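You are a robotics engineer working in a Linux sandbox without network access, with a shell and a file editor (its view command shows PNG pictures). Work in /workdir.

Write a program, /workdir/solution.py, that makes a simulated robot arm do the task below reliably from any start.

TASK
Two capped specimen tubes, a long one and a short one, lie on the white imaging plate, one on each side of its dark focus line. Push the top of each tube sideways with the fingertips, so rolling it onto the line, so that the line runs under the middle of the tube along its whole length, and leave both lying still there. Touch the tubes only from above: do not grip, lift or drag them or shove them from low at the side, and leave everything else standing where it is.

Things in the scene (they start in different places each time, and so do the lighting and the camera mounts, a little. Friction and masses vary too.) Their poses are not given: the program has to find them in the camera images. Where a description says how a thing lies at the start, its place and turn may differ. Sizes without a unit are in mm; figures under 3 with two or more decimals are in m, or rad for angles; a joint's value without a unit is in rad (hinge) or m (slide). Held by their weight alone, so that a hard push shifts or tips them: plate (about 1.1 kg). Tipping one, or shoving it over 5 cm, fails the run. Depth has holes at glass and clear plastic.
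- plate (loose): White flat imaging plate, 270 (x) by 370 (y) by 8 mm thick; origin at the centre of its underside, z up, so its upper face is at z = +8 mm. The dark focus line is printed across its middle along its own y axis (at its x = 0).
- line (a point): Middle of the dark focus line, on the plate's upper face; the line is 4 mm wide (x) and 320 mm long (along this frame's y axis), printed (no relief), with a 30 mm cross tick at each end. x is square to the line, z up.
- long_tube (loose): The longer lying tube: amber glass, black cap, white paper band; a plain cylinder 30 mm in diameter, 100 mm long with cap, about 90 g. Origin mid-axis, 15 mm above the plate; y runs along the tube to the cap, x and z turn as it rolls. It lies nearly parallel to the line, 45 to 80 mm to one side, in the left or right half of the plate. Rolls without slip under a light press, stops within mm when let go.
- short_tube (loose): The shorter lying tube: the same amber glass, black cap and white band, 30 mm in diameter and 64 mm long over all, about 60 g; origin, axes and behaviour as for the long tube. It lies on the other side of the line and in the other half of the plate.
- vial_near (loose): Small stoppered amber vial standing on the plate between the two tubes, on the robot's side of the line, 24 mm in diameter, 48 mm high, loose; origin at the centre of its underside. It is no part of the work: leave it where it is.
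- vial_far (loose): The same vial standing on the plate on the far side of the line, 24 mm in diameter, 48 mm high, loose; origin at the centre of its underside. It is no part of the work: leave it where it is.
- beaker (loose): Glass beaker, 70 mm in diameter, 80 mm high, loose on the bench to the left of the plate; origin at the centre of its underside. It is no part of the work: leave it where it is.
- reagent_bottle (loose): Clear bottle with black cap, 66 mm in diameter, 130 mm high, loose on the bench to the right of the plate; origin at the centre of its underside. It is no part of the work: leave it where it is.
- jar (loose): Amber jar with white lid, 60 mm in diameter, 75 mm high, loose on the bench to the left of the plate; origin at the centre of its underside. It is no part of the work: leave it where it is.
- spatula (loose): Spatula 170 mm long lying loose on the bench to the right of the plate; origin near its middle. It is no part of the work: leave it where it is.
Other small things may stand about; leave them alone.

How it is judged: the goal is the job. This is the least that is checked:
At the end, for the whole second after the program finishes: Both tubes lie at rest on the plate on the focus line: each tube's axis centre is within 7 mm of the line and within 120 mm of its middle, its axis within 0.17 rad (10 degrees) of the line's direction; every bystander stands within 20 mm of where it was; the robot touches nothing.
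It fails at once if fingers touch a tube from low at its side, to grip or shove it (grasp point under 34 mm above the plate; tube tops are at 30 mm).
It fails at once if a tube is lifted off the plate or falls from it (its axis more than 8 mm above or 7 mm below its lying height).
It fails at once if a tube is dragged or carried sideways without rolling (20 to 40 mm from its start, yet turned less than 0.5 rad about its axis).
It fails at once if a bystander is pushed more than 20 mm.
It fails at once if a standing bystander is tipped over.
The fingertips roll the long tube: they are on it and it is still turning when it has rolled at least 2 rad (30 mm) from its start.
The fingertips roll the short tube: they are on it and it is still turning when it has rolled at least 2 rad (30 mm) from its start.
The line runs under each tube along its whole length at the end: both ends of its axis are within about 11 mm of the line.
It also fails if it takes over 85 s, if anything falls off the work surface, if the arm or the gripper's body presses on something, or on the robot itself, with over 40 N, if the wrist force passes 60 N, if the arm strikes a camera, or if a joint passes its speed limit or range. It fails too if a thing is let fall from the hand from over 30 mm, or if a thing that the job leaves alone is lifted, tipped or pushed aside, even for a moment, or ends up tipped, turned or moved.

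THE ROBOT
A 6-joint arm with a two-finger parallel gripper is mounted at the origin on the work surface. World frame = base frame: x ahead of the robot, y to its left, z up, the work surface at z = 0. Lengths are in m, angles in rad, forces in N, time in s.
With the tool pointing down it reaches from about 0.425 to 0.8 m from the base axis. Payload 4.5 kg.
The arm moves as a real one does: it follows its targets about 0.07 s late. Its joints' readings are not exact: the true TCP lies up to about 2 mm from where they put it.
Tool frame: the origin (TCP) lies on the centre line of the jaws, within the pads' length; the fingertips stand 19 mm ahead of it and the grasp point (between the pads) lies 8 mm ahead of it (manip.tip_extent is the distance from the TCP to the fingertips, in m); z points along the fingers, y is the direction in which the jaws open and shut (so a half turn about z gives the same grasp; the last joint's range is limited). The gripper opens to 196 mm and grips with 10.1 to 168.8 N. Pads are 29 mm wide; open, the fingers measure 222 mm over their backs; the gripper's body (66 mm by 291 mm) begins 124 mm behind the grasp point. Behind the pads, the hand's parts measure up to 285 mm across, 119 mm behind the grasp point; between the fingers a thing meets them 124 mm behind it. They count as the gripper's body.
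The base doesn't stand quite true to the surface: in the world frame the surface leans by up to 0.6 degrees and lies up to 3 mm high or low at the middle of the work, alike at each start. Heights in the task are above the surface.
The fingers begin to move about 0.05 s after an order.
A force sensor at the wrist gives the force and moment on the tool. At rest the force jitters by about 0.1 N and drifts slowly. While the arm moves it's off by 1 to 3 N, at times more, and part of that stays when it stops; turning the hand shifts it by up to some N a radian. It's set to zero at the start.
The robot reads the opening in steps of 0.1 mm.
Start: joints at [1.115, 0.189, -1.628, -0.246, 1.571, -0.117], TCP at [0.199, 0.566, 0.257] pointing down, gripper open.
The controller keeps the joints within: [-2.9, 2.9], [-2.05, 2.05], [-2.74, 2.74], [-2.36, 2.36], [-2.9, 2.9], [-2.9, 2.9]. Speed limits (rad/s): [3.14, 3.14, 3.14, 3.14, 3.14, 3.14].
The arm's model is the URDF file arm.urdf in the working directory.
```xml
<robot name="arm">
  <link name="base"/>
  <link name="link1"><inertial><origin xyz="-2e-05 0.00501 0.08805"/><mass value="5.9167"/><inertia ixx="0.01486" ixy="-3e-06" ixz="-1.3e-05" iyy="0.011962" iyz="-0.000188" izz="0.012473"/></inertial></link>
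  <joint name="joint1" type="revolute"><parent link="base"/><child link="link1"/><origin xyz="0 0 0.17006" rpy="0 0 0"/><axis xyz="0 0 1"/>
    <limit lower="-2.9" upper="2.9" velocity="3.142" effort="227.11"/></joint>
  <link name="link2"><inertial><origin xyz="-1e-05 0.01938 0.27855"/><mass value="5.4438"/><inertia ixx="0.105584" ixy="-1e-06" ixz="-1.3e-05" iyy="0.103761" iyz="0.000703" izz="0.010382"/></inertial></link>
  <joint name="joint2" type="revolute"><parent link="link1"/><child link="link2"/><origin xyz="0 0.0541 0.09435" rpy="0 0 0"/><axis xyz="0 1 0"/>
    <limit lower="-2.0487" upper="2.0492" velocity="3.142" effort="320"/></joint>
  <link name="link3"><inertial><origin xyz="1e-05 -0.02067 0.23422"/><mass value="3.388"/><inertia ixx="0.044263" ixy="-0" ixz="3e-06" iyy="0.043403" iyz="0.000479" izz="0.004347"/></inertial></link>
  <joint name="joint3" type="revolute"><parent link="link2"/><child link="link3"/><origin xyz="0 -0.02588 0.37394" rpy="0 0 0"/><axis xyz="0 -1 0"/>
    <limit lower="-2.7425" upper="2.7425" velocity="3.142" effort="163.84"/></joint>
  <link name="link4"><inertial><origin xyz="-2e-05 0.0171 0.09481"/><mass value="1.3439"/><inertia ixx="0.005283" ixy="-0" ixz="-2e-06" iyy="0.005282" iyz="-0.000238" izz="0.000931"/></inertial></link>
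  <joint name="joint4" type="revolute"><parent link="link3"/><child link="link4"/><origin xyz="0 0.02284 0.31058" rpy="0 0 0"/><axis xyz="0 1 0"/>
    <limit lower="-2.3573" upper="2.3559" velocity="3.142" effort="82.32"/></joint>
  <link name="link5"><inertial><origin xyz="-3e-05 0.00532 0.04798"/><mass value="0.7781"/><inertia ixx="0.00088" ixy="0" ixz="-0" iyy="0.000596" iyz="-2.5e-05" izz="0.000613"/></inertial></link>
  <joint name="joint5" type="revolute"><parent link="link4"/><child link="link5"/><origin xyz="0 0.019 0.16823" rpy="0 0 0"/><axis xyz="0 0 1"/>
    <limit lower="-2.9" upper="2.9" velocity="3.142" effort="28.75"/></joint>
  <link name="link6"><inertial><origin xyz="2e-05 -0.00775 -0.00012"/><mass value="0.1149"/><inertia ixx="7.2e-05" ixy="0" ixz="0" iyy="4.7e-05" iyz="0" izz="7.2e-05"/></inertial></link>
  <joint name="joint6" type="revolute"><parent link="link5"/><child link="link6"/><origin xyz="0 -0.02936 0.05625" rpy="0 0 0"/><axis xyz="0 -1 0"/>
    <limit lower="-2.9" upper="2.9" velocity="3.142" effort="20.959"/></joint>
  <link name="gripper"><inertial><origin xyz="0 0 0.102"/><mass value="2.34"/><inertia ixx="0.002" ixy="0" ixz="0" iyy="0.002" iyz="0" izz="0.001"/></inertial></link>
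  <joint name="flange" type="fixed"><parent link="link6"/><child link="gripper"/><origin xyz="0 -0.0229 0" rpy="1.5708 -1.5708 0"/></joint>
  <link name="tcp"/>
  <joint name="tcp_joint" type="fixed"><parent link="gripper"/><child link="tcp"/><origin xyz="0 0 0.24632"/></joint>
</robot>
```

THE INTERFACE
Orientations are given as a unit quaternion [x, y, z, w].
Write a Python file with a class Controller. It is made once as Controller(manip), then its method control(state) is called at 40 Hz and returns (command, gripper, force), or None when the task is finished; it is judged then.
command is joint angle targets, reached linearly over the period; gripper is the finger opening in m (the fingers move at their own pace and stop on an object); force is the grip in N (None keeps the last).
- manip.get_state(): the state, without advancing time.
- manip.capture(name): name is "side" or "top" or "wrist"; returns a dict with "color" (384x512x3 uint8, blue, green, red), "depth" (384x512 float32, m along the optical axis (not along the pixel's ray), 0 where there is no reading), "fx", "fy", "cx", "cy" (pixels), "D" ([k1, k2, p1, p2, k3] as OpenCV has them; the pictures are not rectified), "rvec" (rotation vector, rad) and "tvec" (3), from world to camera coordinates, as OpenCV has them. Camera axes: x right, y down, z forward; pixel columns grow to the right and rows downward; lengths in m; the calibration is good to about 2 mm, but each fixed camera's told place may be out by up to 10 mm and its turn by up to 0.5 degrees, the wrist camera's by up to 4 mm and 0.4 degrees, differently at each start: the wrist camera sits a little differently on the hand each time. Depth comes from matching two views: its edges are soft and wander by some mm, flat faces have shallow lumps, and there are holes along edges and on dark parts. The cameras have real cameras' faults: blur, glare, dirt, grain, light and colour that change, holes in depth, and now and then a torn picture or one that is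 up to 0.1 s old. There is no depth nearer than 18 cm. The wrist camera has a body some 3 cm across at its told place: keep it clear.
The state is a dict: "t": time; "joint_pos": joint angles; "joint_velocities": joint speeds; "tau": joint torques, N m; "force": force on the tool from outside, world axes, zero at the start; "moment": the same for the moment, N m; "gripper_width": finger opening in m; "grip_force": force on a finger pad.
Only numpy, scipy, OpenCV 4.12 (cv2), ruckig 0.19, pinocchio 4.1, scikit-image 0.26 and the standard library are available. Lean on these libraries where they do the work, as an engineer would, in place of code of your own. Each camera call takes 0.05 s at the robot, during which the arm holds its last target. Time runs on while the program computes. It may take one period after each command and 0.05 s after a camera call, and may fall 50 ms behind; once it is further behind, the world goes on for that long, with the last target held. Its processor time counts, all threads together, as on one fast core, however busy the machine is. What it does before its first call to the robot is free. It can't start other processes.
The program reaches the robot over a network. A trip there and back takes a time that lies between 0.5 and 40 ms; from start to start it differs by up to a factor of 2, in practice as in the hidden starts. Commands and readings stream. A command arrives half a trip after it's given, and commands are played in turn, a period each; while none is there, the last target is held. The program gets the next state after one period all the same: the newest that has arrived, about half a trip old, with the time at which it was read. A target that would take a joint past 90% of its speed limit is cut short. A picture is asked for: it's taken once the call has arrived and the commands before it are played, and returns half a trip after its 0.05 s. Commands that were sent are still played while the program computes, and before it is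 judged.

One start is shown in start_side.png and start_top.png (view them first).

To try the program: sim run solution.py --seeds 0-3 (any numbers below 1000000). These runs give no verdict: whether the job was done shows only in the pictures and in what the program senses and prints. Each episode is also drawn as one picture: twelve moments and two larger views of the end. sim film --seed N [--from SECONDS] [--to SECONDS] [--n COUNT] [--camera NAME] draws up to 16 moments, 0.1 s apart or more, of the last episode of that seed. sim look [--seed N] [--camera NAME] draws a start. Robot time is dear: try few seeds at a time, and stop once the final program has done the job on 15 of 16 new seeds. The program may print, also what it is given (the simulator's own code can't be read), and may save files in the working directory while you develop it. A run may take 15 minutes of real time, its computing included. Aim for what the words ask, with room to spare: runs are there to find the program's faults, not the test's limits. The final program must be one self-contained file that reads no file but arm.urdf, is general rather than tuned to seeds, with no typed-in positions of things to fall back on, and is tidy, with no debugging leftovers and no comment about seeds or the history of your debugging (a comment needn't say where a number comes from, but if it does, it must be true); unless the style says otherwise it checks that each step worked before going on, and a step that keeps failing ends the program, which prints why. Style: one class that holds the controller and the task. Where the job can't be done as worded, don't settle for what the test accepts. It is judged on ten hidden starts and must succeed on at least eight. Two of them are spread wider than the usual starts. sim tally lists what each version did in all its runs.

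View /workdir/start_side.png

View /workdir/start_top.png

```bash
cd /workdir; ls -la; cat arm.urdf | head -60; sim --help; nproc; which python python3; python3 -c "import cv2,pinocchio,ruckig;print(1)"
```

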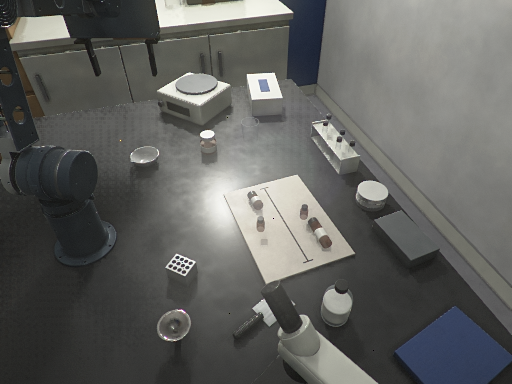

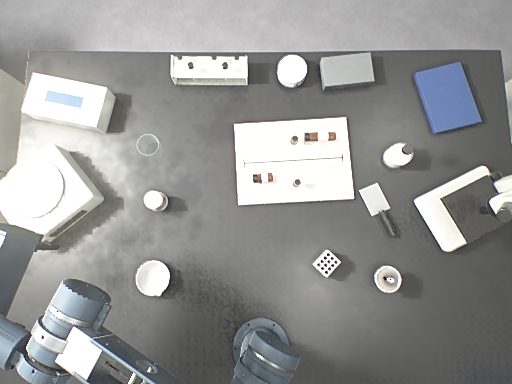

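```text
total 472
drwxr-xr-x  3 agent agent   4096 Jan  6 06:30 .
drwxr-xr-x 23 root  root    4096 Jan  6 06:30 ..
-rw-r--r--  1 agent agent   3059 Jan  1  1970 arm.urdf
drwxr-xr-x  2 agent agent   4096 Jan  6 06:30 pics
-rw-r--r--  1 agent agent 253588 Jan  1  1970 start_side.png
-rw-r--r--  1 agent agent 210004 Jan  1  1970 start_top.png
<robot name="arm">
  <link name="base"/>
  <link name="link1"><inertial><origin xyz="-2e-05 0.00501 0.08805"/><mass value="5.9167"/><inertia ixx="0.01486" ixy="-3e-06" ixz="-1.3e-05" iyy="0.011962" iyz="-0.000188" izz="0.012473"/></inertial></link>
  <joint name="joint1" type="revolute"><parent link="base"/><child link="link1"/><origin xyz="0 0 0.17006" rpy="0 0 0"/><axis xyz="0 0 1"/>
    <limit lower="-2.9" upper="2.9" velocity="3.142" effort="227.11"/></joint>
  <link name="link2"><inertial><origin xyz="-1e-05 0.01938 0.27855"/><mass value="5.4438"/><inertia ixx="0.105584" ixy="-1e-06" ixz="-1.3e-05" iyy="0.103761" iyz="0.000703" izz="0.010382"/></inertial></link>
  <joint name="joint2" type="revolute"><parent link="link1"/><child link="link2"/><origin xyz="0 0.0541 0.09435" rpy="0 0 0"/><axis xyz="0 1 0"/>
    <limit lower="-2.0487" upper="2.0492" velocity="3.142" effort="320"/></joint>
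  <link name="link3"><inertial><origin xyz="1e-05 -0.02067 0.23422"/><mass value="3.388"/><inertia ixx="0.044263" ixy="-0" ixz="3e-06" iyy="0.043403" iyz="0.000479" izz="0.004347"/></inertial></link>
  <joint name="joint3" type="revolute"><parent link="link2"/><child link="link3"/><origin xyz="0 -0.02588 0.37394" rpy="0 0 0"/><axis xyz="0 -1 0"/>
    <limit lower="-2.7425" upper="2.7425" velocity="3.142" effort="163.84"/></joint>
  <link name="link4"><inertial><origin xyz="-2e-05 0.0171 0.09481"/><mass value="1.3439"/><inertia ixx="0.005283" ixy="-0" ixz="-2e-06" iyy="0.005282" iyz="-0.000238" izz="0.000931"/></inertial></link>
  <joint name="joint4" type="revolute"><parent link="link3"/><child link="link4"/><origin xyz="0 0.02284 0.31058" rpy="0 0 0"/><axis xyz="0 1 0"/>
    <limit lower="-2.3573" upper="2.3559" velocity="3.142" effort="82.32"/></joint>
  <link name="link5"><inertial><origin xyz="-3e-05 0.00532 0.04798"/><mass value="0.7781"/><inertia ixx="0.00088" ixy="0" ixz="-0" iyy="0.000596" iyz="-2.5e-05" izz="0.000613"/></inertial></link>
  <joint name="joint5" type="revolute"><parent link="link4"/><child link="link5"/><origin xyz="0 0.019 0.16823" rpy="0 0 0"/><axis xyz="0 0 1"/>
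    <limit lower="-2.9" upper="2.9" velocity="3.142" effort="28.75"/></joint>
  <link name="link6"><inertial><origin xyz="2e-05 -0.00775 -0.00012"/><mass value="0.1149"/><inertia ixx="7.2e-05" ixy="0" ixz="0" iyy="4.7e-05" iyz="0" izz="7.2e-05"/></inertial></link>
  <joint name="joint6" type="revolute"><parent link="link5"/><child link="link6"/><origin xyz="0 -0.02936 0.05625" rpy="0 0 0"/><axis xyz="0 -1 0"/>
    <limit lower="-2.9" upper="2.9" velocity="3.142" effort="20.959"/></joint>
  <link name="gripper"><inertial><origin xyz="0 0 0.102"/><mass value="2.34"/><inertia ixx="0.002" ixy="0" ixz="0" iyy="0.002" iyz="0" izz="0.001"/></inertial></link>
  <joint name="flange" type="fixed"><parent link="link6"/><child link="gripper"/><origin xyz="0 -0.0229 0" rpy="1.5708 -1.5708 0"/></joint>
  <link name="tcp"/>
  <joint name="tcp_joint" type="fixed"><parent link="gripper"/><child link="tcp"/><origin xyz="0 0 0.24632"/></joint>
</robot>usage: sim [-h] {run,look,film,tally} ...

positional arguments:
  {run,look,film,tally}

options:
  -h, --help            show this help message and exit
4
/bin/python
/bin/python3
1
```

```bash
cd /workdir; for c in run look film tally; do sim $c --help; done; ls pics; python3 -c "
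import cv2
for n in ['top','side']:
    a=cv2.imread(f'start_{n}.png'); print(a.shape)
a=cv2.imread('start_top.png')[100:220,220:370]; cv2.imwrite('/tmp/a.png',cv2.resize(a,None,fx=7,fy=7,interpolation=cv2.INTER_CUBIC))
"; python3 -c "import matplotlib"
```

View /tmp/a.png

```text
usage: sim run [-h] [--seeds SEEDS] [--film] program

positional arguments:
  program

options:
  -h, --help     show this help message and exit
  --seeds SEEDS
  --film
usage: sim look [-h] [--seed SEED] [--camera CAMERA]

options:
  -h, --help       show this help message and exit
  --seed SEED
  --camera CAMERA
usage: sim film [-h] [--seed SEED] [--from START] [--to STOP] [--n N]
                [--camera CAMERA]

options:
  -h, --help       show this help message and exit
  --seed SEED
  --from START
  --to STOP
  --n N
  --camera CAMERA
usage: sim tally [-h] [program]

positional arguments:
  program

options:
  -h, --help  show this help message and exit
(384, 512, 3)
(384, 512, 3)
Traceback (most recent call last):
  File "<string>", line 1, in <module>
    import matplotlib
ModuleNotFoundError: No module named 'matplotlib'
```

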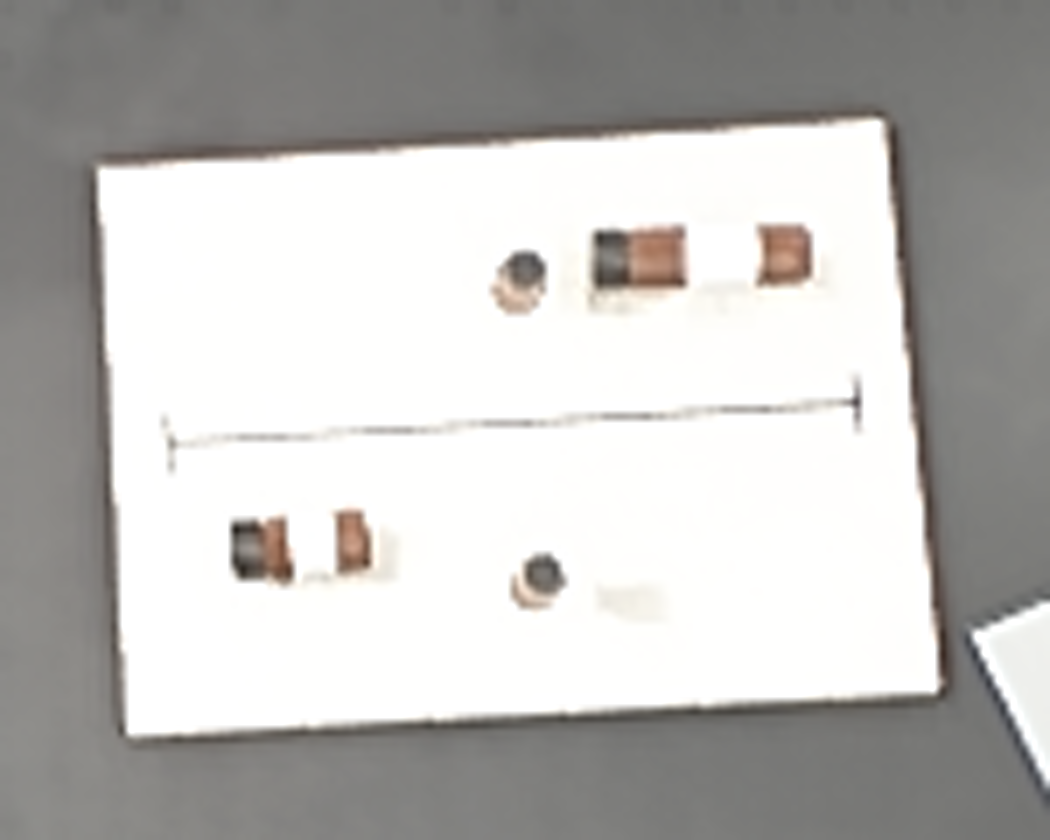

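```bash
cd /workdir; sim look --seed 1 --camera wrist; for s in 1 2 3 4 5 6; do sim look --seed $s --camera top; done; ls pics
```

```text
picture: /workdir/pics/look_1.png
picture: /workdir/pics/look_2.png
picture: /workdir/pics/look_3.png
picture: /workdir/pics/look_4.png
picture: /workdir/pics/look_5.png
picture: /workdir/pics/look_6.png
picture: /workdir/pics/look_7.png
look_1.png
look_2.png
look_3.png
look_4.png
look_5.png
look_6.png
look_7.png
```

```bash
cd /workdir; python3 -c "
import cv2,numpy as np
a=[cv2.imread(f'pics/look_{i}.png') for i in range(1,8)]; print([x.shape for x in a])
a.append(a[0]*0)
cv2.imwrite('/tmp/a.png',np.vstack([np.hstack(a[:3]),np.hstack(a[3:6]),np.hstack(a[6:8]+[a[7]])]))"
```

View /tmp/a.png

```text
[(384, 512, 3), (384, 512, 3), (384, 512, 3), (384, 512, 3), (384, 512, 3), (384, 512, 3), (384, 512, 3)]
```

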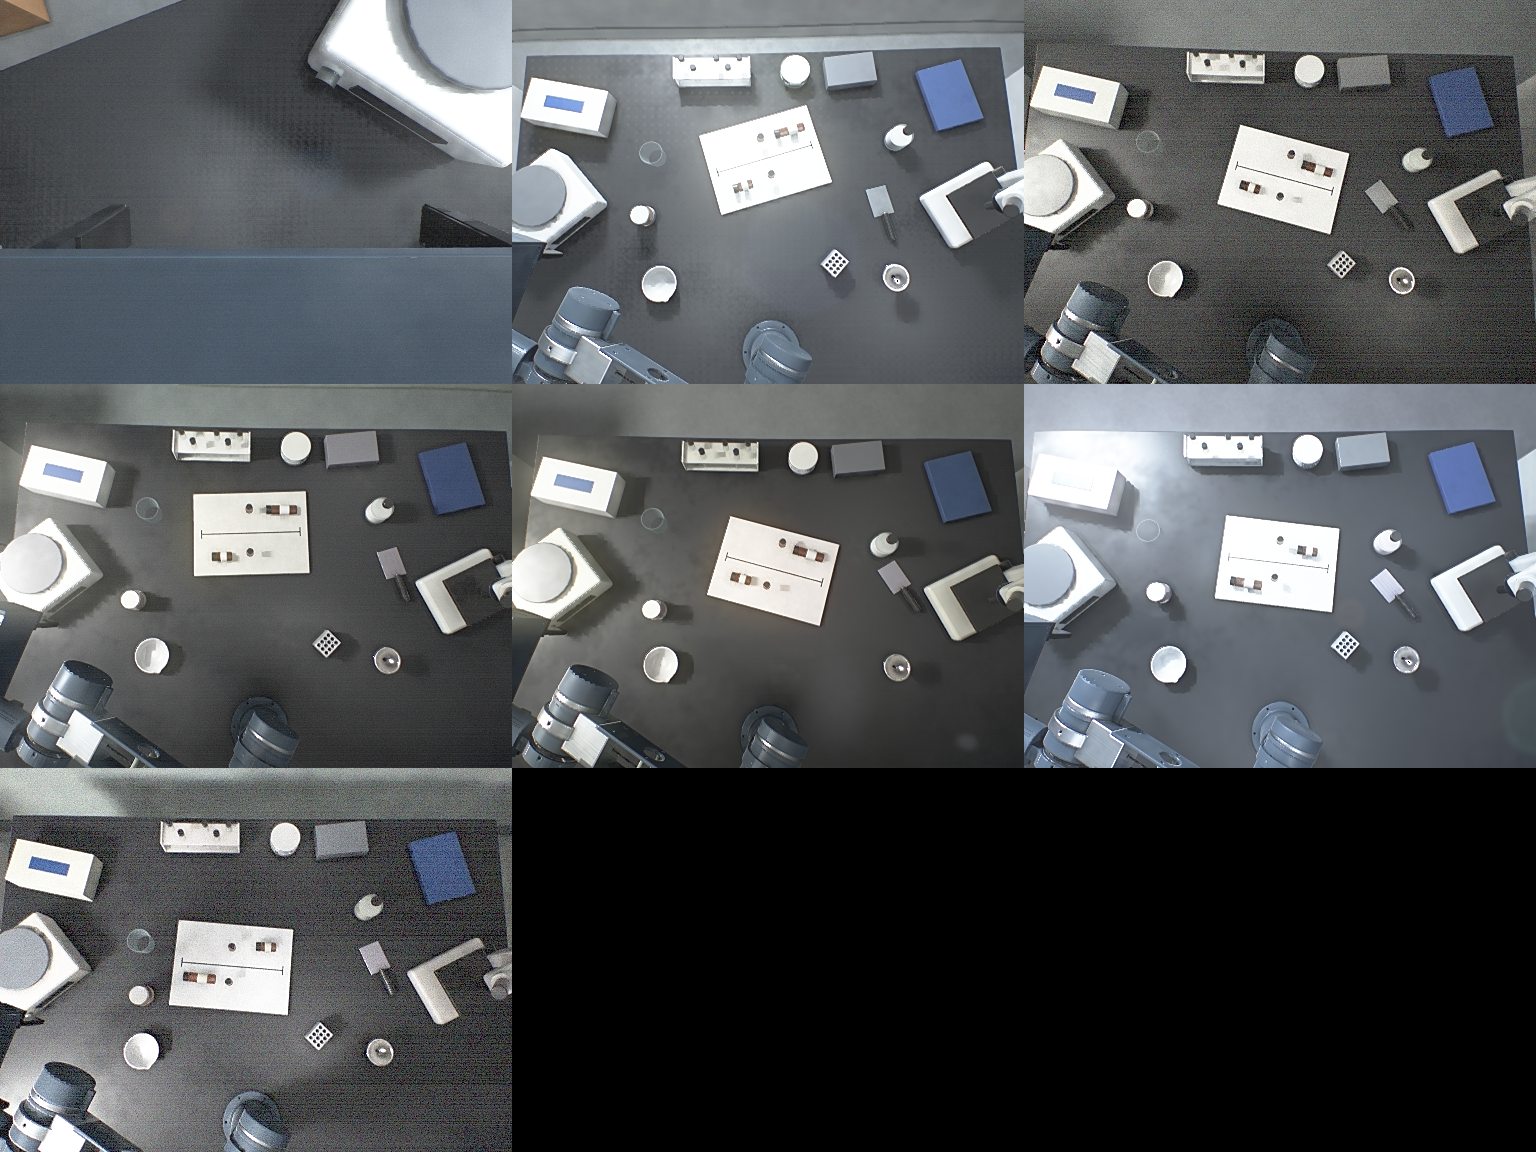

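```bash
mkdir -p /workdir/dev; cd /workdir; cat > dev/explore.py <<'E'
import numpy as np, pinocchio as pin, pickle, cv2, time
class Controller:
    def __init__(s, manip):
        s.m=manip; s.model=pin.buildModelFromUrdf('arm.urdf'); s.data=s.model.createData(); s.f=s.model.getFrameId('tcp')
        print([a for a in dir(manip) if not a.startswith('_')], manip.tip_extent)
        s.g=s.run(); s.log=[]; s.caps=[]; s.w=0.03
    def fk(s,q):
        pin.framesForwardKinematics(s.model,s.data,q); return s.data.oMf[s.f].copy()
    def ik(s,p,R,q):
        q=q.copy()
        for i in range(100):
            T=s.fk(q); e=np.r_[p-T.translation,pin.log3(R@T.rotation.T)]
            if np.abs(e).max()<1e-7: break
            J=pin.computeFrameJacobian(s.model,s.data,q,s.f,pin.LOCAL_WORLD_ALIGNED)
            d=np.linalg.solve(J.T@J+1e-6*np.eye(6),J.T@e); q+=d*min(1,.3/np.abs(d).max())
        return q
    def control(s,st):
        s.st=st; s.log.append(st)
        try: return next(s.g), s.w, 20
        except StopIteration:
            pickle.dump((s.caps,s.log),open(f'dev/ex_{int(time.time()*10)}.pkl','wb')); return None
    def mv(s,q,T):
        q0=s.q; n=int(T*40)
        for i in range(1,n+1):
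            u=i/n; s.q=q0+(q-q0)*(10*u**3-15*u**4+6*u**5); yield s.q
        for i in range(12): yield s.q
    def cap(s,n):
        c=s.m.capture(n); c['name']=n; c['q']=np.array(s.st['joint_pos']); c['T']=s.fk(c['q']).homogeneous; s.caps.append(c); return c
    def run(s):
        s.q=np.array(s.st['joint_pos']); T=s.fk(s.q); print(T, s.st)
        s.cap('top'); s.cap('side'); c=s.cap('wrist')
        for c in s.caps:
            R=cv2.Rodrigues(np.array(c['rvec']))[0]; C=-R.T@np.array(c['tvec']); print(c['name'],C,c['fx'],c['cx'],c['cy'],c['D'])
        print('cam in tool',T.actInv(C),T.rotation.T@R.T)
        x=T.rotation[:,0]; yaw0=np.arctan2(x[1],x[0]); print(yaw0)
        for p,yaw,tt in [([.55,0,.2],0,2.5),([.5,0,.14],0,1),([.52,.08,.08],0,1),([.6,-.08,.08],0,1.)]:
            best=None
            yw=yaw+(np.pi if abs(yaw0-1.1)>1.6 else 0)
            R=np.array([[np.cos(yw),np.sin(yw),0],[np.sin(yw),-np.cos(yw),0],[0,0,-1]])
            q=s.ik(np.array(p),R,s.q); print(q)
            yield from s.mv(q,tt)
            s.cap('wrist'); s.cap('side'); print(s.st['force'])
E
sim run dev/explore.py --seeds 0-1
```

```text
seed 0: ran (9.01 s)
  peaks (forces smoothed over 0.04 s; joint_speed as a share of its limit): {'wrist_N': 2.59, 'joint_speed': 0.3}
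  printed:
    ['PlanningError', 'capture', 'get_state', 'tip_extent'] 0.019
      R =
        0.332353     0.943155 -0.000216653
        0.943155    -0.332353 -0.000417166
    -0.000465458  -6.5691e-05           -1
      p = 0.199336 0.565791 0.257354
     {'t': 0.0, 'joint_pos': array([ 1.11499835,  0.18887895, -1.62800286, -0.24561597,  1.57080359,
           -0.1170046 ]), 'joint_velocities': array([ 0.00052866, -0.00089991,  0.00019637, -0.00010662, -0.00099992,
            0.00032117]), 'tau': array([-1.76896615e-02, -4.29920786e+01,  3.13142836e+01, -8.20164521e+00,
           -2.77737042e-02,  2.98276152e-03]), 'force': array([0., 0., 0.]), 'moment': array([-4.26964389e-05, -6.00752536e-04,  3.63401457e-04]), 'grip_force': 0.0, 'gripper_width': 0.19653099999999998}
    top [0.32411462 0.01339692 1.22745006] 388.0 248.3 175.1 [ 0.16 -0.22  0.    0.    0.  ]
    side [ 0.274036   -0.80497714  0.79630396] 369.11466666666666 255.5 191.5 [-0.  0.  0.  0.  0.]
    wrist [0.2073686  0.63280894 0.48431745] 370.968 256.236 191.884 [ 6.880e-03 -5.563e-02 -2.800e-04  6.000e-05  3.767e-02]
    cam in tool [ 0.06577215 -0.01471297 -0.22699305] [[ 9.41814390e-04 -9.82862596e-01 -1.84337272e-01]
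     [ 9.99999533e-01  9.65786137e-04 -4.02583775e-05]
     [ 2.17598836e-04 -1.84337148e-01  9.82863047e-01]]
    1.2319992908550268
    [-0.12772849  0.11384847 -1.9150368  -0.45808942  1.57079268 -0.12773217]
    [ 2.17016146 -2.29414813 -0.33908036]
    [-0.14058222  0.0847661  -2.17908903 -0.69305931  1.57079269 -0.1405859 ]
    [ 2.2603014  -2.27340434 -0.655023  ]
    [ 0.0190889   0.28608281 -2.19140354 -0.90668995  1.57079265  0.01908523]
    [ 2.29860358 -2.09541058 -0.11523516]
    [-0.24855359  0.44497427 -1.92841408 -0.80259293  1.57079277 -0.24855726]
    [ 2.32968087 -2.12982999 -0.56112239]
seed 1: ran (8.89 s)
  peaks (forces smoothed over 0.04 s; joint_speed as a share of its limit): {'wrist_N': 2.59, 'joint_speed': 0.3}
  printed:
    ['PlanningError', 'capture', 'get_state', 'tip_extent'] 0.019
      R =
        0.332356     0.943154 -0.000218375
        0.943154    -0.332356 -0.000419354
    -0.000468094 -6.65868e-05           -1
      p = 0.199335 0.565791 0.257352
     {'t': 0.0, 'joint_pos': array([ 1.11500042,  0.18888085, -1.62800575, -0.24561803,  1.57080417,
           -0.11699913]), 'joint_velocities': array([-4.67783638e-05, -4.94262853e-04,  3.19104630e-04,  2.05071996e-04,
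            6.01345421e-04,  1.04724286e-03]), 'tau': array([-1.60920478e-02, -4.30017394e+01,  3.13179299e+01, -8.20055112e+00,
           -1.96326206e-02,  6.89647802e-03]), 'force': array([0., 0., 0.]), 'moment': array([0.00696306, 0.00464177, 0.00262376]), 'grip_force': 0.0, 'gripper_width': 0.19653099999999998}
    top [0.30165558 0.02541223 1.24537128] 388.0 248.3 175.1 [ 0.16 -0.22  0.    0.    0.  ]
    side [ 0.27370936 -0.79112003  0.811255  ] 369.11466666666666 255.5 191.5 [-0.  0.  0.  0.  0.]
    wrist [0.20737141 0.63280862 0.48431307] 370.968 256.236 191.884 [ 6.880e-03 -5.563e-02 -2.800e-04  6.000e-05  3.767e-02]
    cam in tool [ 0.06577259 -0.01470918 -0.22699101] [[ 9.45391056e-04 -9.82862502e-01 -1.84337758e-01]
     [ 9.99999530e-01  9.69172974e-04 -3.89131492e-05]
     [ 2.16901448e-04 -1.84337635e-01  9.82862956e-01]]
    1.23199588696825
    [-0.12772849  0.11384847 -1.9150368  -0.45808942  1.57079268 -0.12773217]
    [-2.17344198  0.27857199 -0.13716168]
    [-0.14058222  0.0847661  -2.17908903 -0.69305931  1.57079269 -0.1405859 ]
    [-2.24752361  0.18318397 -0.09972791]
    [ 0.0190889   0.28608281 -2.19140354 -0.90668995  1.57079265  0.01908523]
    [-2.49005787  0.06567165  0.27491725]
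    [-0.24855359  0.44497427 -1.92841408 -0.80259293  1.57079277 -0.24855726]
    [-2.44372691  0.0210436   0.11631571]
seed 0 drawn, picture: /workdir/pics/film_2_0.png
seed 1 drawn, picture: /workdir/pics/film_2_1.png
2 run
```

```bash
cd /workdir; cat > dev/show.py <<'E'
import pickle,glob,cv2,numpy as np
rows=[]
for f in sorted(glob.glob('dev/ex_*.pkl')):
    caps,log=pickle.load(open(f,'rb'))
    w=[c for c in caps if c['name']=='wrist'][1:]
    rows.append(np.hstack([c['color'] for c in w]))
    ds=[]
    for c in w:
        d=c['depth']; m=np.median(d[:240][d[:240]>0]); v=cv2.applyColorMap(np.clip((d-m+.08)/.16*255,0,255).astype('u1'),cv2.COLORMAP_JET); v[d==0]=0; ds.append(v)
    rows.append(np.hstack(ds))
cv2.imwrite('/tmp/a.png',np.vstack(rows))
E
python3 dev/show.py
```

View /tmp/a.png

View /workdir/pics/film_2_0.png

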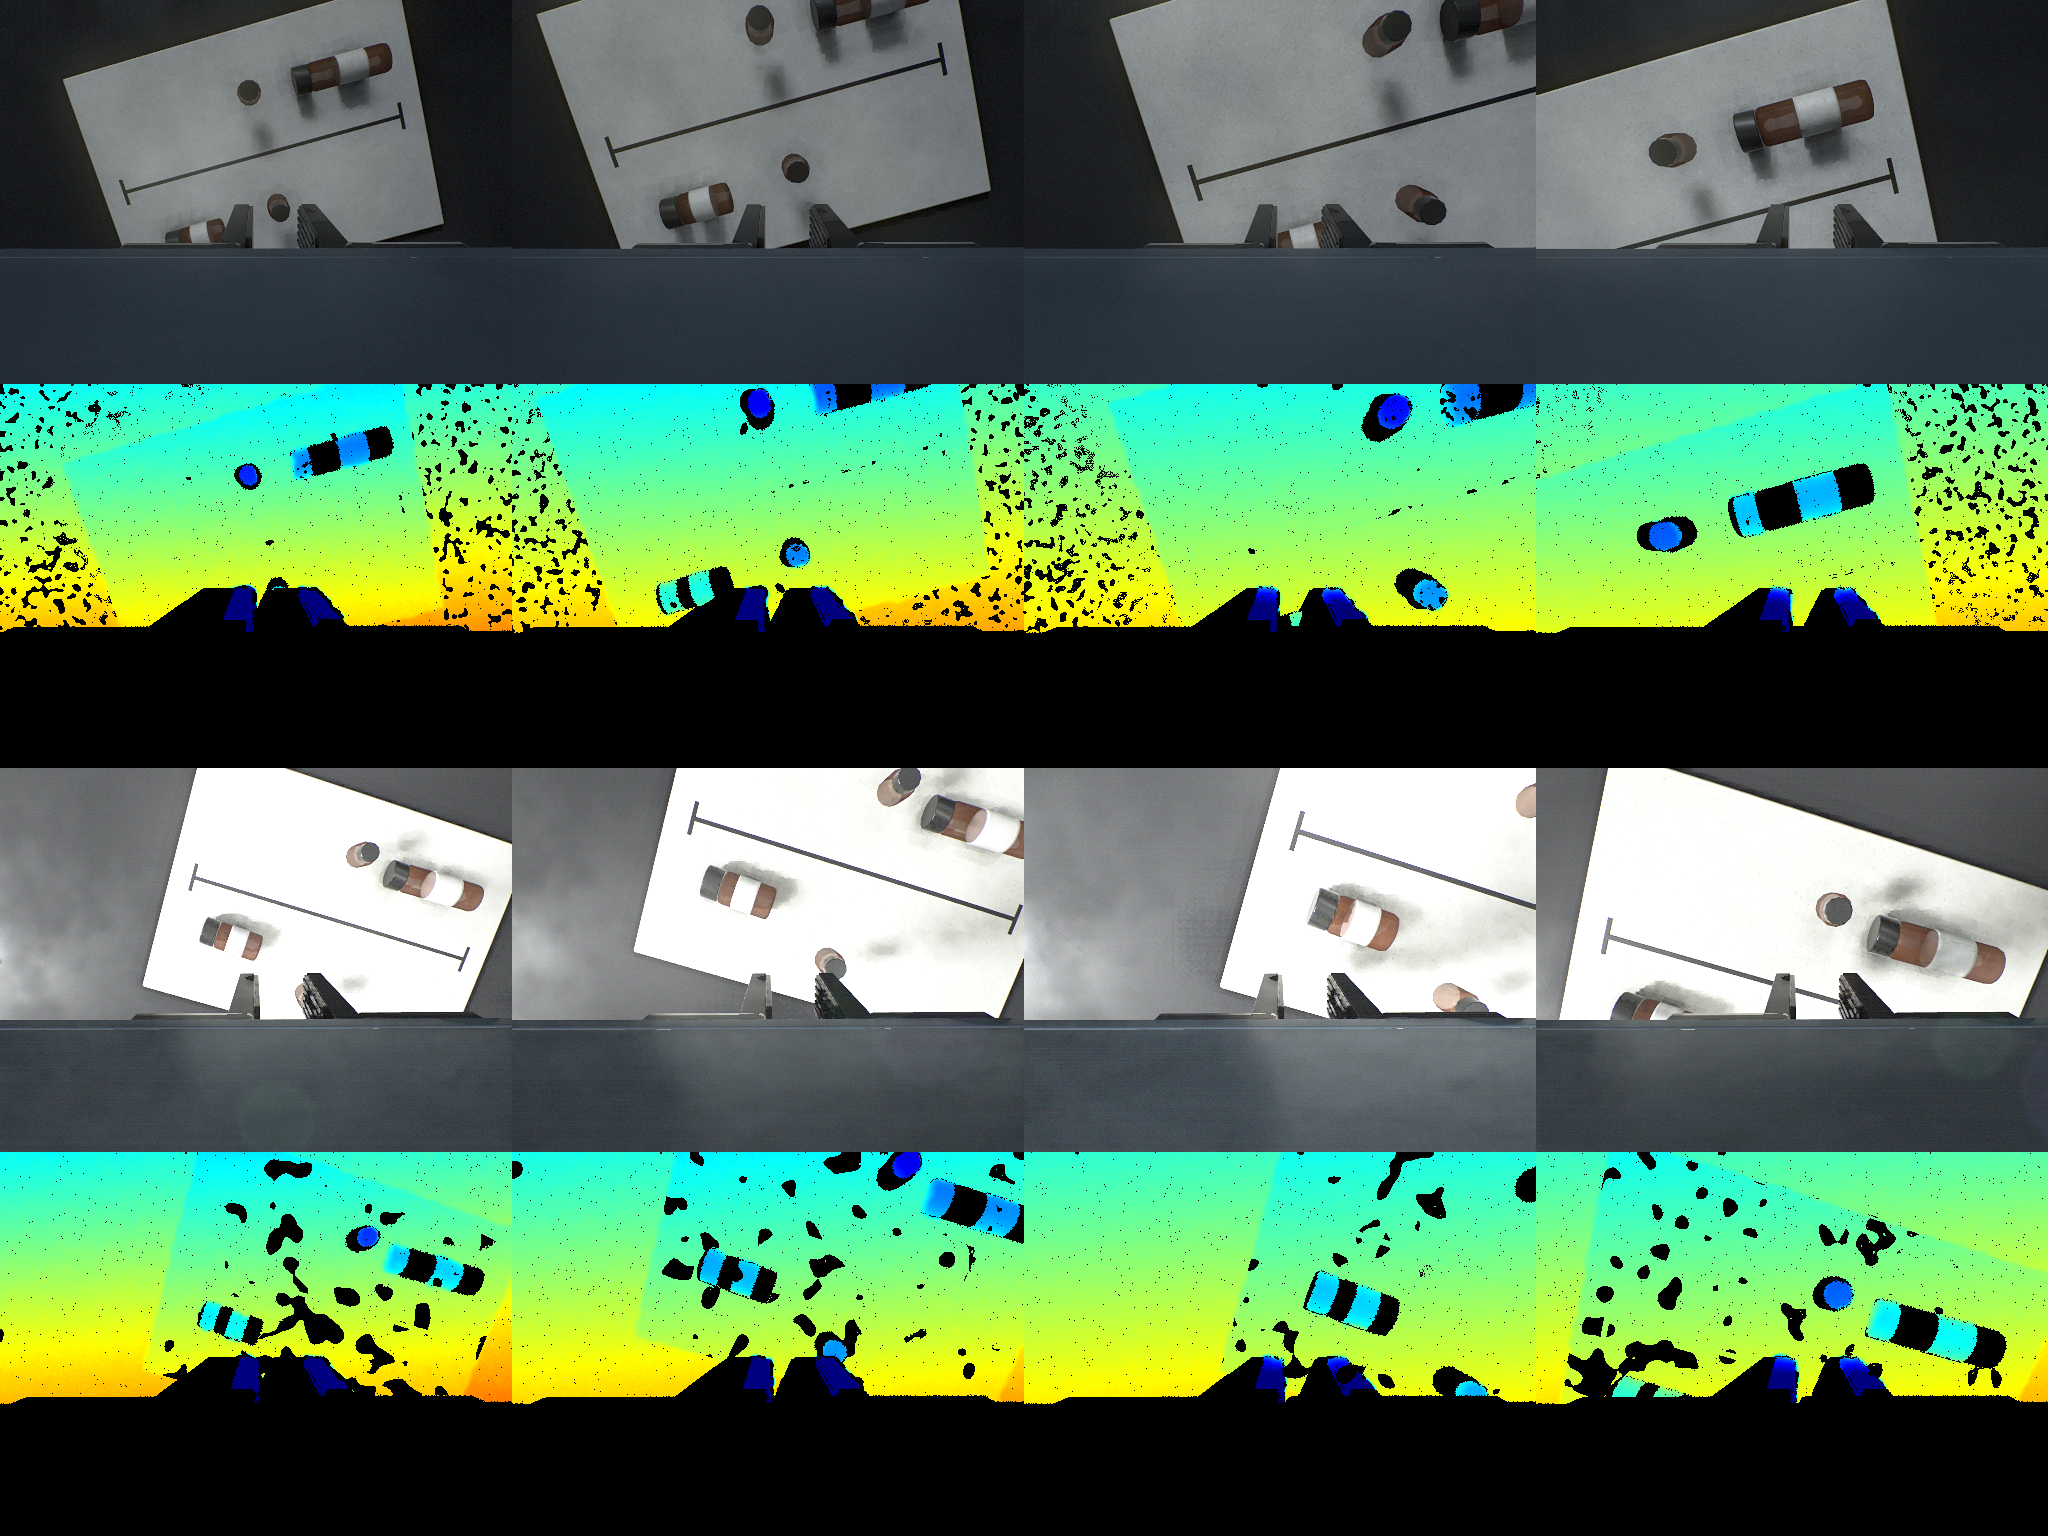

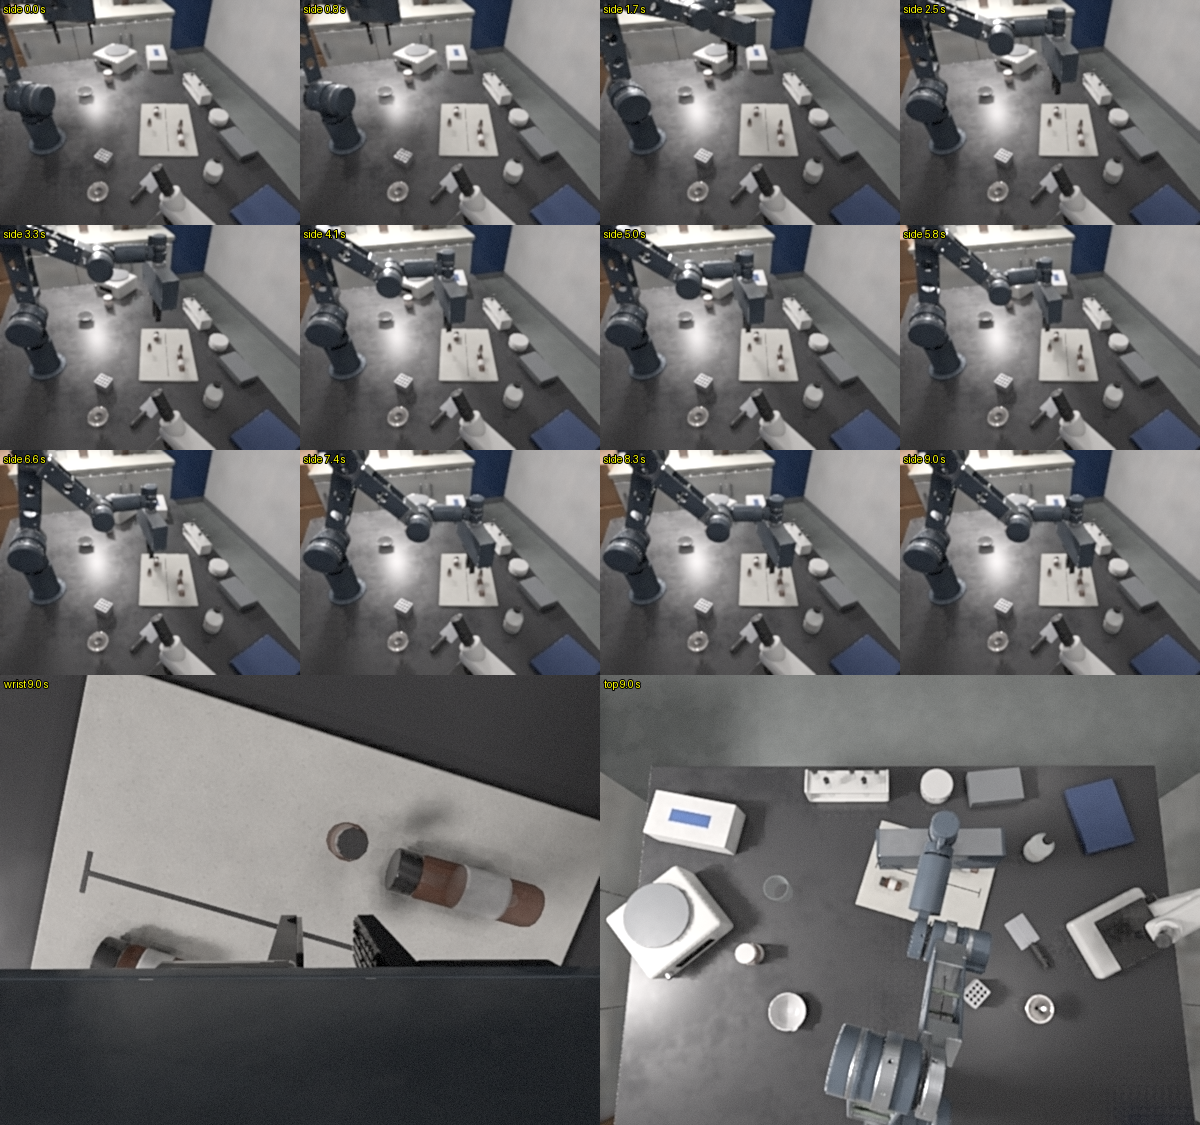

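```bash
cd /workdir; cat > dev/show2.py <<'E'
import pickle,glob,cv2,numpy as np
rows=[]
for f in sorted(glob.glob('dev/ex_*.pkl')):
    caps,log=pickle.load(open(f,'rb'))
    c=[c for c in caps if c['name']=='wrist'][-1]
    a=cv2.resize(c['color'][180:260,190:380],None,fx=6,fy=6,interpolation=cv2.INTER_CUBIC)
    s=[c for c in caps if c['name']=='side'][-1]
    R=cv2.Rodrigues(np.array(s['rvec']))[0]; p=R@s['T'][:3,3]+s['tvec']; u=int(p[0]/p[2]*s['fx']+s['cx']); v=int(p[1]/p[2]*s['fx']+s['cy'])
    b=cv2.resize(s['color'][v-35:v+25,u-30:u+30],None,fx=8,fy=8,interpolation=cv2.INTER_CUBIC)
    rows.append(np.hstack([a,b]))
    # finger points in tool frame
    R=cv2.Rodrigues(np.array(c['rvec']))[0]
    for vv in range(202,240,3):
        out=[]
        for uu in range(225,345,6):
            d=c['depth'][vv,uu]
            if 0<d<.27:
                P=R.T@(np.array([(uu-c['cx'])/c['fx']*d,(vv-c['cy'])/c['fy']*d,d])-c['tvec']); P=np.linalg.inv(c['T'])@np.r_[P,1]; out.append(tuple(np.round(P[:3]*1000).astype(int).tolist()))
        print(vv,out)
    print([round(l['gripper_width'],4) for l in log[::8]])
    print(np.round([l['force'] for l in log[::10]],2).tolist())
cv2.imwrite('/tmp/a.png',(255*(np.vstack(rows)/255)**.6).astype('u1'))
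E
python3 dev/show2.py
```

View /tmp/a.png

```text
202 []
205 [(11, -28, 16), (11, -24, 17), (7, -20, 33), (11, 17, 19), (8, 23, 33), (10, 26, 22)]
208 [(12, -27, 3), (12, -23, 5), (11, -19, 9), (11, 16, 8), (12, 19, 6), (12, 23, 3)]
211 [(12, -27, -5), (12, -23, -4), (11, -19, -1), (11, 15, -1), (12, 18, -5), (12, 22, -4)]
214 [(12, -26, -13), (12, -23, -12), (11, -19, -8), (11, 14, -6), (12, 17, -13), (12, 20, -13), (10, 25, -3)]
217 [(12, -29, -19), (12, -26, -20), (12, -22, -19), (11, -19, -14), (10, 13, -11), (12, 16, -19), (12, 19, -19), (12, 23, -19)]
220 [(12, -29, -26), (12, -26, -24), (12, -22, -26), (11, -19, -22), (9, 13, -15), (12, 15, -25), (12, 18, -25), (12, 22, -24), (11, 26, -20)]
223 [(12, -28, -31), (11, -25, -30), (12, -22, -32), (11, -19, -28), (11, 14, -30), (12, 17, -32), (12, 20, -32), (12, 24, -31)]
226 [(12, -28, -37), (12, -25, -38), (12, -22, -39), (11, -19, -35), (11, 14, -35), (12, 17, -37), (12, 19, -39), (12, 23, -38), (7, 30, -20)]
229 [(12, -31, -43), (12, -28, -42), (12, -25, -44), (13, -21, -46), (11, -18, -41), (11, 16, -41), (12, 18, -44), (12, 22, -44), (12, 24, -44)]
232 [(12, -30, -49), (11, -28, -45), (12, -24, -49), (13, -21, -52), (11, -18, -47), (-9, -16, 20), (10, 13, -41), (11, 15, -46), (12, 18, -48), (12, 21, -48), (12, 23, -50)]
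235 [(11, -30, -52), (11, -27, -52), (11, -24, -51), (11, -21, -52), (11, -18, -51), (11, 15, -49)]
238 [(10, -18, -52), (10, 14, -52)]
[0.1965, 0.1794, 0.1359, 0.0915, 0.0471, 0.0302, 0.0299, 0.0299, 0.0299, 0.0299, 0.0299, 0.0299, 0.0299, 0.0299, 0.0299, 0.0299, 0.0299, 0.0299, 0.0299, 0.0299, 0.0299, 0.0299, 0.0299, 0.0299, 0.0299, 0.0299, 0.0299, 0.0299, 0.0299, 0.0299, 0.0299, 0.0299, 0.0299, 0.0299]
[[0.0, 0.0, 0.0], [-0.6, 1.15, 0.33], [-1.83, 0.74, -2.68], [0.53, 0.73, -0.5], [-2.4, 1.7, 0.35], [1.32, 3.0, 0.43], [-2.53, -0.62, -0.33], [-0.89, 0.14, 0.64], [1.83, 0.26, -0.78], [-2.05, -1.35, -0.74], [-2.17, -0.68, -0.12], [-2.46, 0.48, -0.4], [-1.98, -0.03, 0.26], [-1.0, -0.02, -1.12], [-2.77, -0.18, -0.86], [-2.45, 0.32, -0.78], [-2.05, 0.23, -0.17], [-2.59, -0.27, -0.29], [-3.31, -0.51, 1.07], [-2.72, -0.95, -0.47], [-0.75, 1.14, -0.12], [-2.38, -0.05, 0.0], [-2.33, -0.0, 0.29], [-3.07, 2.05, -1.1], [-4.42, -3.23, 3.01], [-3.47, -0.8, 0.42], [-2.41, -0.13, -0.1]]
202 []
205 [(13, -23, 10), (10, -20, 23)]
208 [(13, -23, 1), (12, -19, 6), (11, -16, 10), (12, 19, 5), (11, 24, 8), (12, 27, 6)]
211 [(12, -23, -5), (12, -19, -3), (11, -15, -1), (11, 18, 0), (11, 22, -1), (12, 25, -3), (5, 35, 27)]
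214 [(12, -23, -11), (11, -19, -9), (11, -15, -8), (10, 18, -5), (11, 21, -8), (11, 24, -10), (10, 29, -4)]
217 [(12, -26, -18), (12, -22, -18), (11, -19, -16), (11, -15, -15), (11, 20, -17), (12, 23, -17), (12, 27, -17)]
220 [(12, -26, -24), (11, -22, -23), (11, -19, -24), (11, -15, -20), (8, 17, -12), (11, 19, -21), (12, 22, -25), (12, 25, -24)]
223 [(12, -25, -31), (11, -22, -30), (12, -19, -30), (11, -15, -28), (8, 16, -17), (10, 18, -26), (12, 21, -31), (12, 24, -30)]
226 [(12, -25, -37), (11, -22, -35), (12, -19, -38), (11, -15, -35), (10, 18, -29), (12, 20, -37), (11, 23, -35), (12, 26, -37), (10, 31, -29)]
229 [(12, -25, -42), (11, -22, -41), (12, -18, -44), (11, -15, -39), (11, 19, -41), (12, 22, -42), (11, 25, -42), (11, 28, -42)]
232 [(12, -24, -48), (12, -21, -48), (12, -18, -50), (11, -15, -44), (8, 17, -36), (11, 18, -44), (12, 21, -48), (12, 24, -47), (12, 27, -48)]
235 [(11, -27, -51), (12, -24, -53), (12, -21, -52), (11, -18, -52), (11, -15, -50), (11, 18, -49), (11, 20, -50), (11, 23, -50), (12, 26, -52)]
238 [(10, -15, -53), (9, 17, -50)]
[0.1965, 0.1812, 0.1377, 0.0933, 0.0489, 0.0304, 0.0299, 0.0299, 0.0299, 0.0299, 0.0299, 0.0299, 0.0299, 0.0299, 0.0299, 0.0299, 0.0299, 0.0299, 0.0299, 0.0299, 0.0299, 0.0299, 0.0299, 0.0299, 0.0299, 0.0299, 0.0299, 0.0299, 0.0299, 0.0299, 0.0299, 0.0299, 0.0299, 0.0299]
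[[0.0, 0.0, 0.0], [-1.01, 0.22, -0.28], [-3.67, -0.3, 0.97], [-0.57, 1.64, -1.39], [-0.29, 1.44, 0.16], [2.97, 2.86, -0.18], [2.46, 0.94, -0.85], [3.22, -2.83, 0.25], [3.39, -3.61, 1.42], [1.58, -3.79, -0.94], [2.08, -2.47, -0.78], [2.1, -2.54, -0.28], [2.34, -2.22, 0.64], [2.79, -2.46, 0.76], [0.9, -1.49, -1.73], [1.67, -3.04, -1.02], [2.28, -2.25, -0.43], [2.1, -2.58, -0.83], [-0.17, -3.69, -0.44], [2.2, -1.65, -0.11], [1.62, -0.81, -1.01], [2.21, -2.26, -0.0], [2.14, -2.18, -0.31], [-1.71, -2.17, -0.51], [3.24, -3.48, -0.36], [2.48, -4.76, 0.88], [2.66, -2.61, -0.49]]
```

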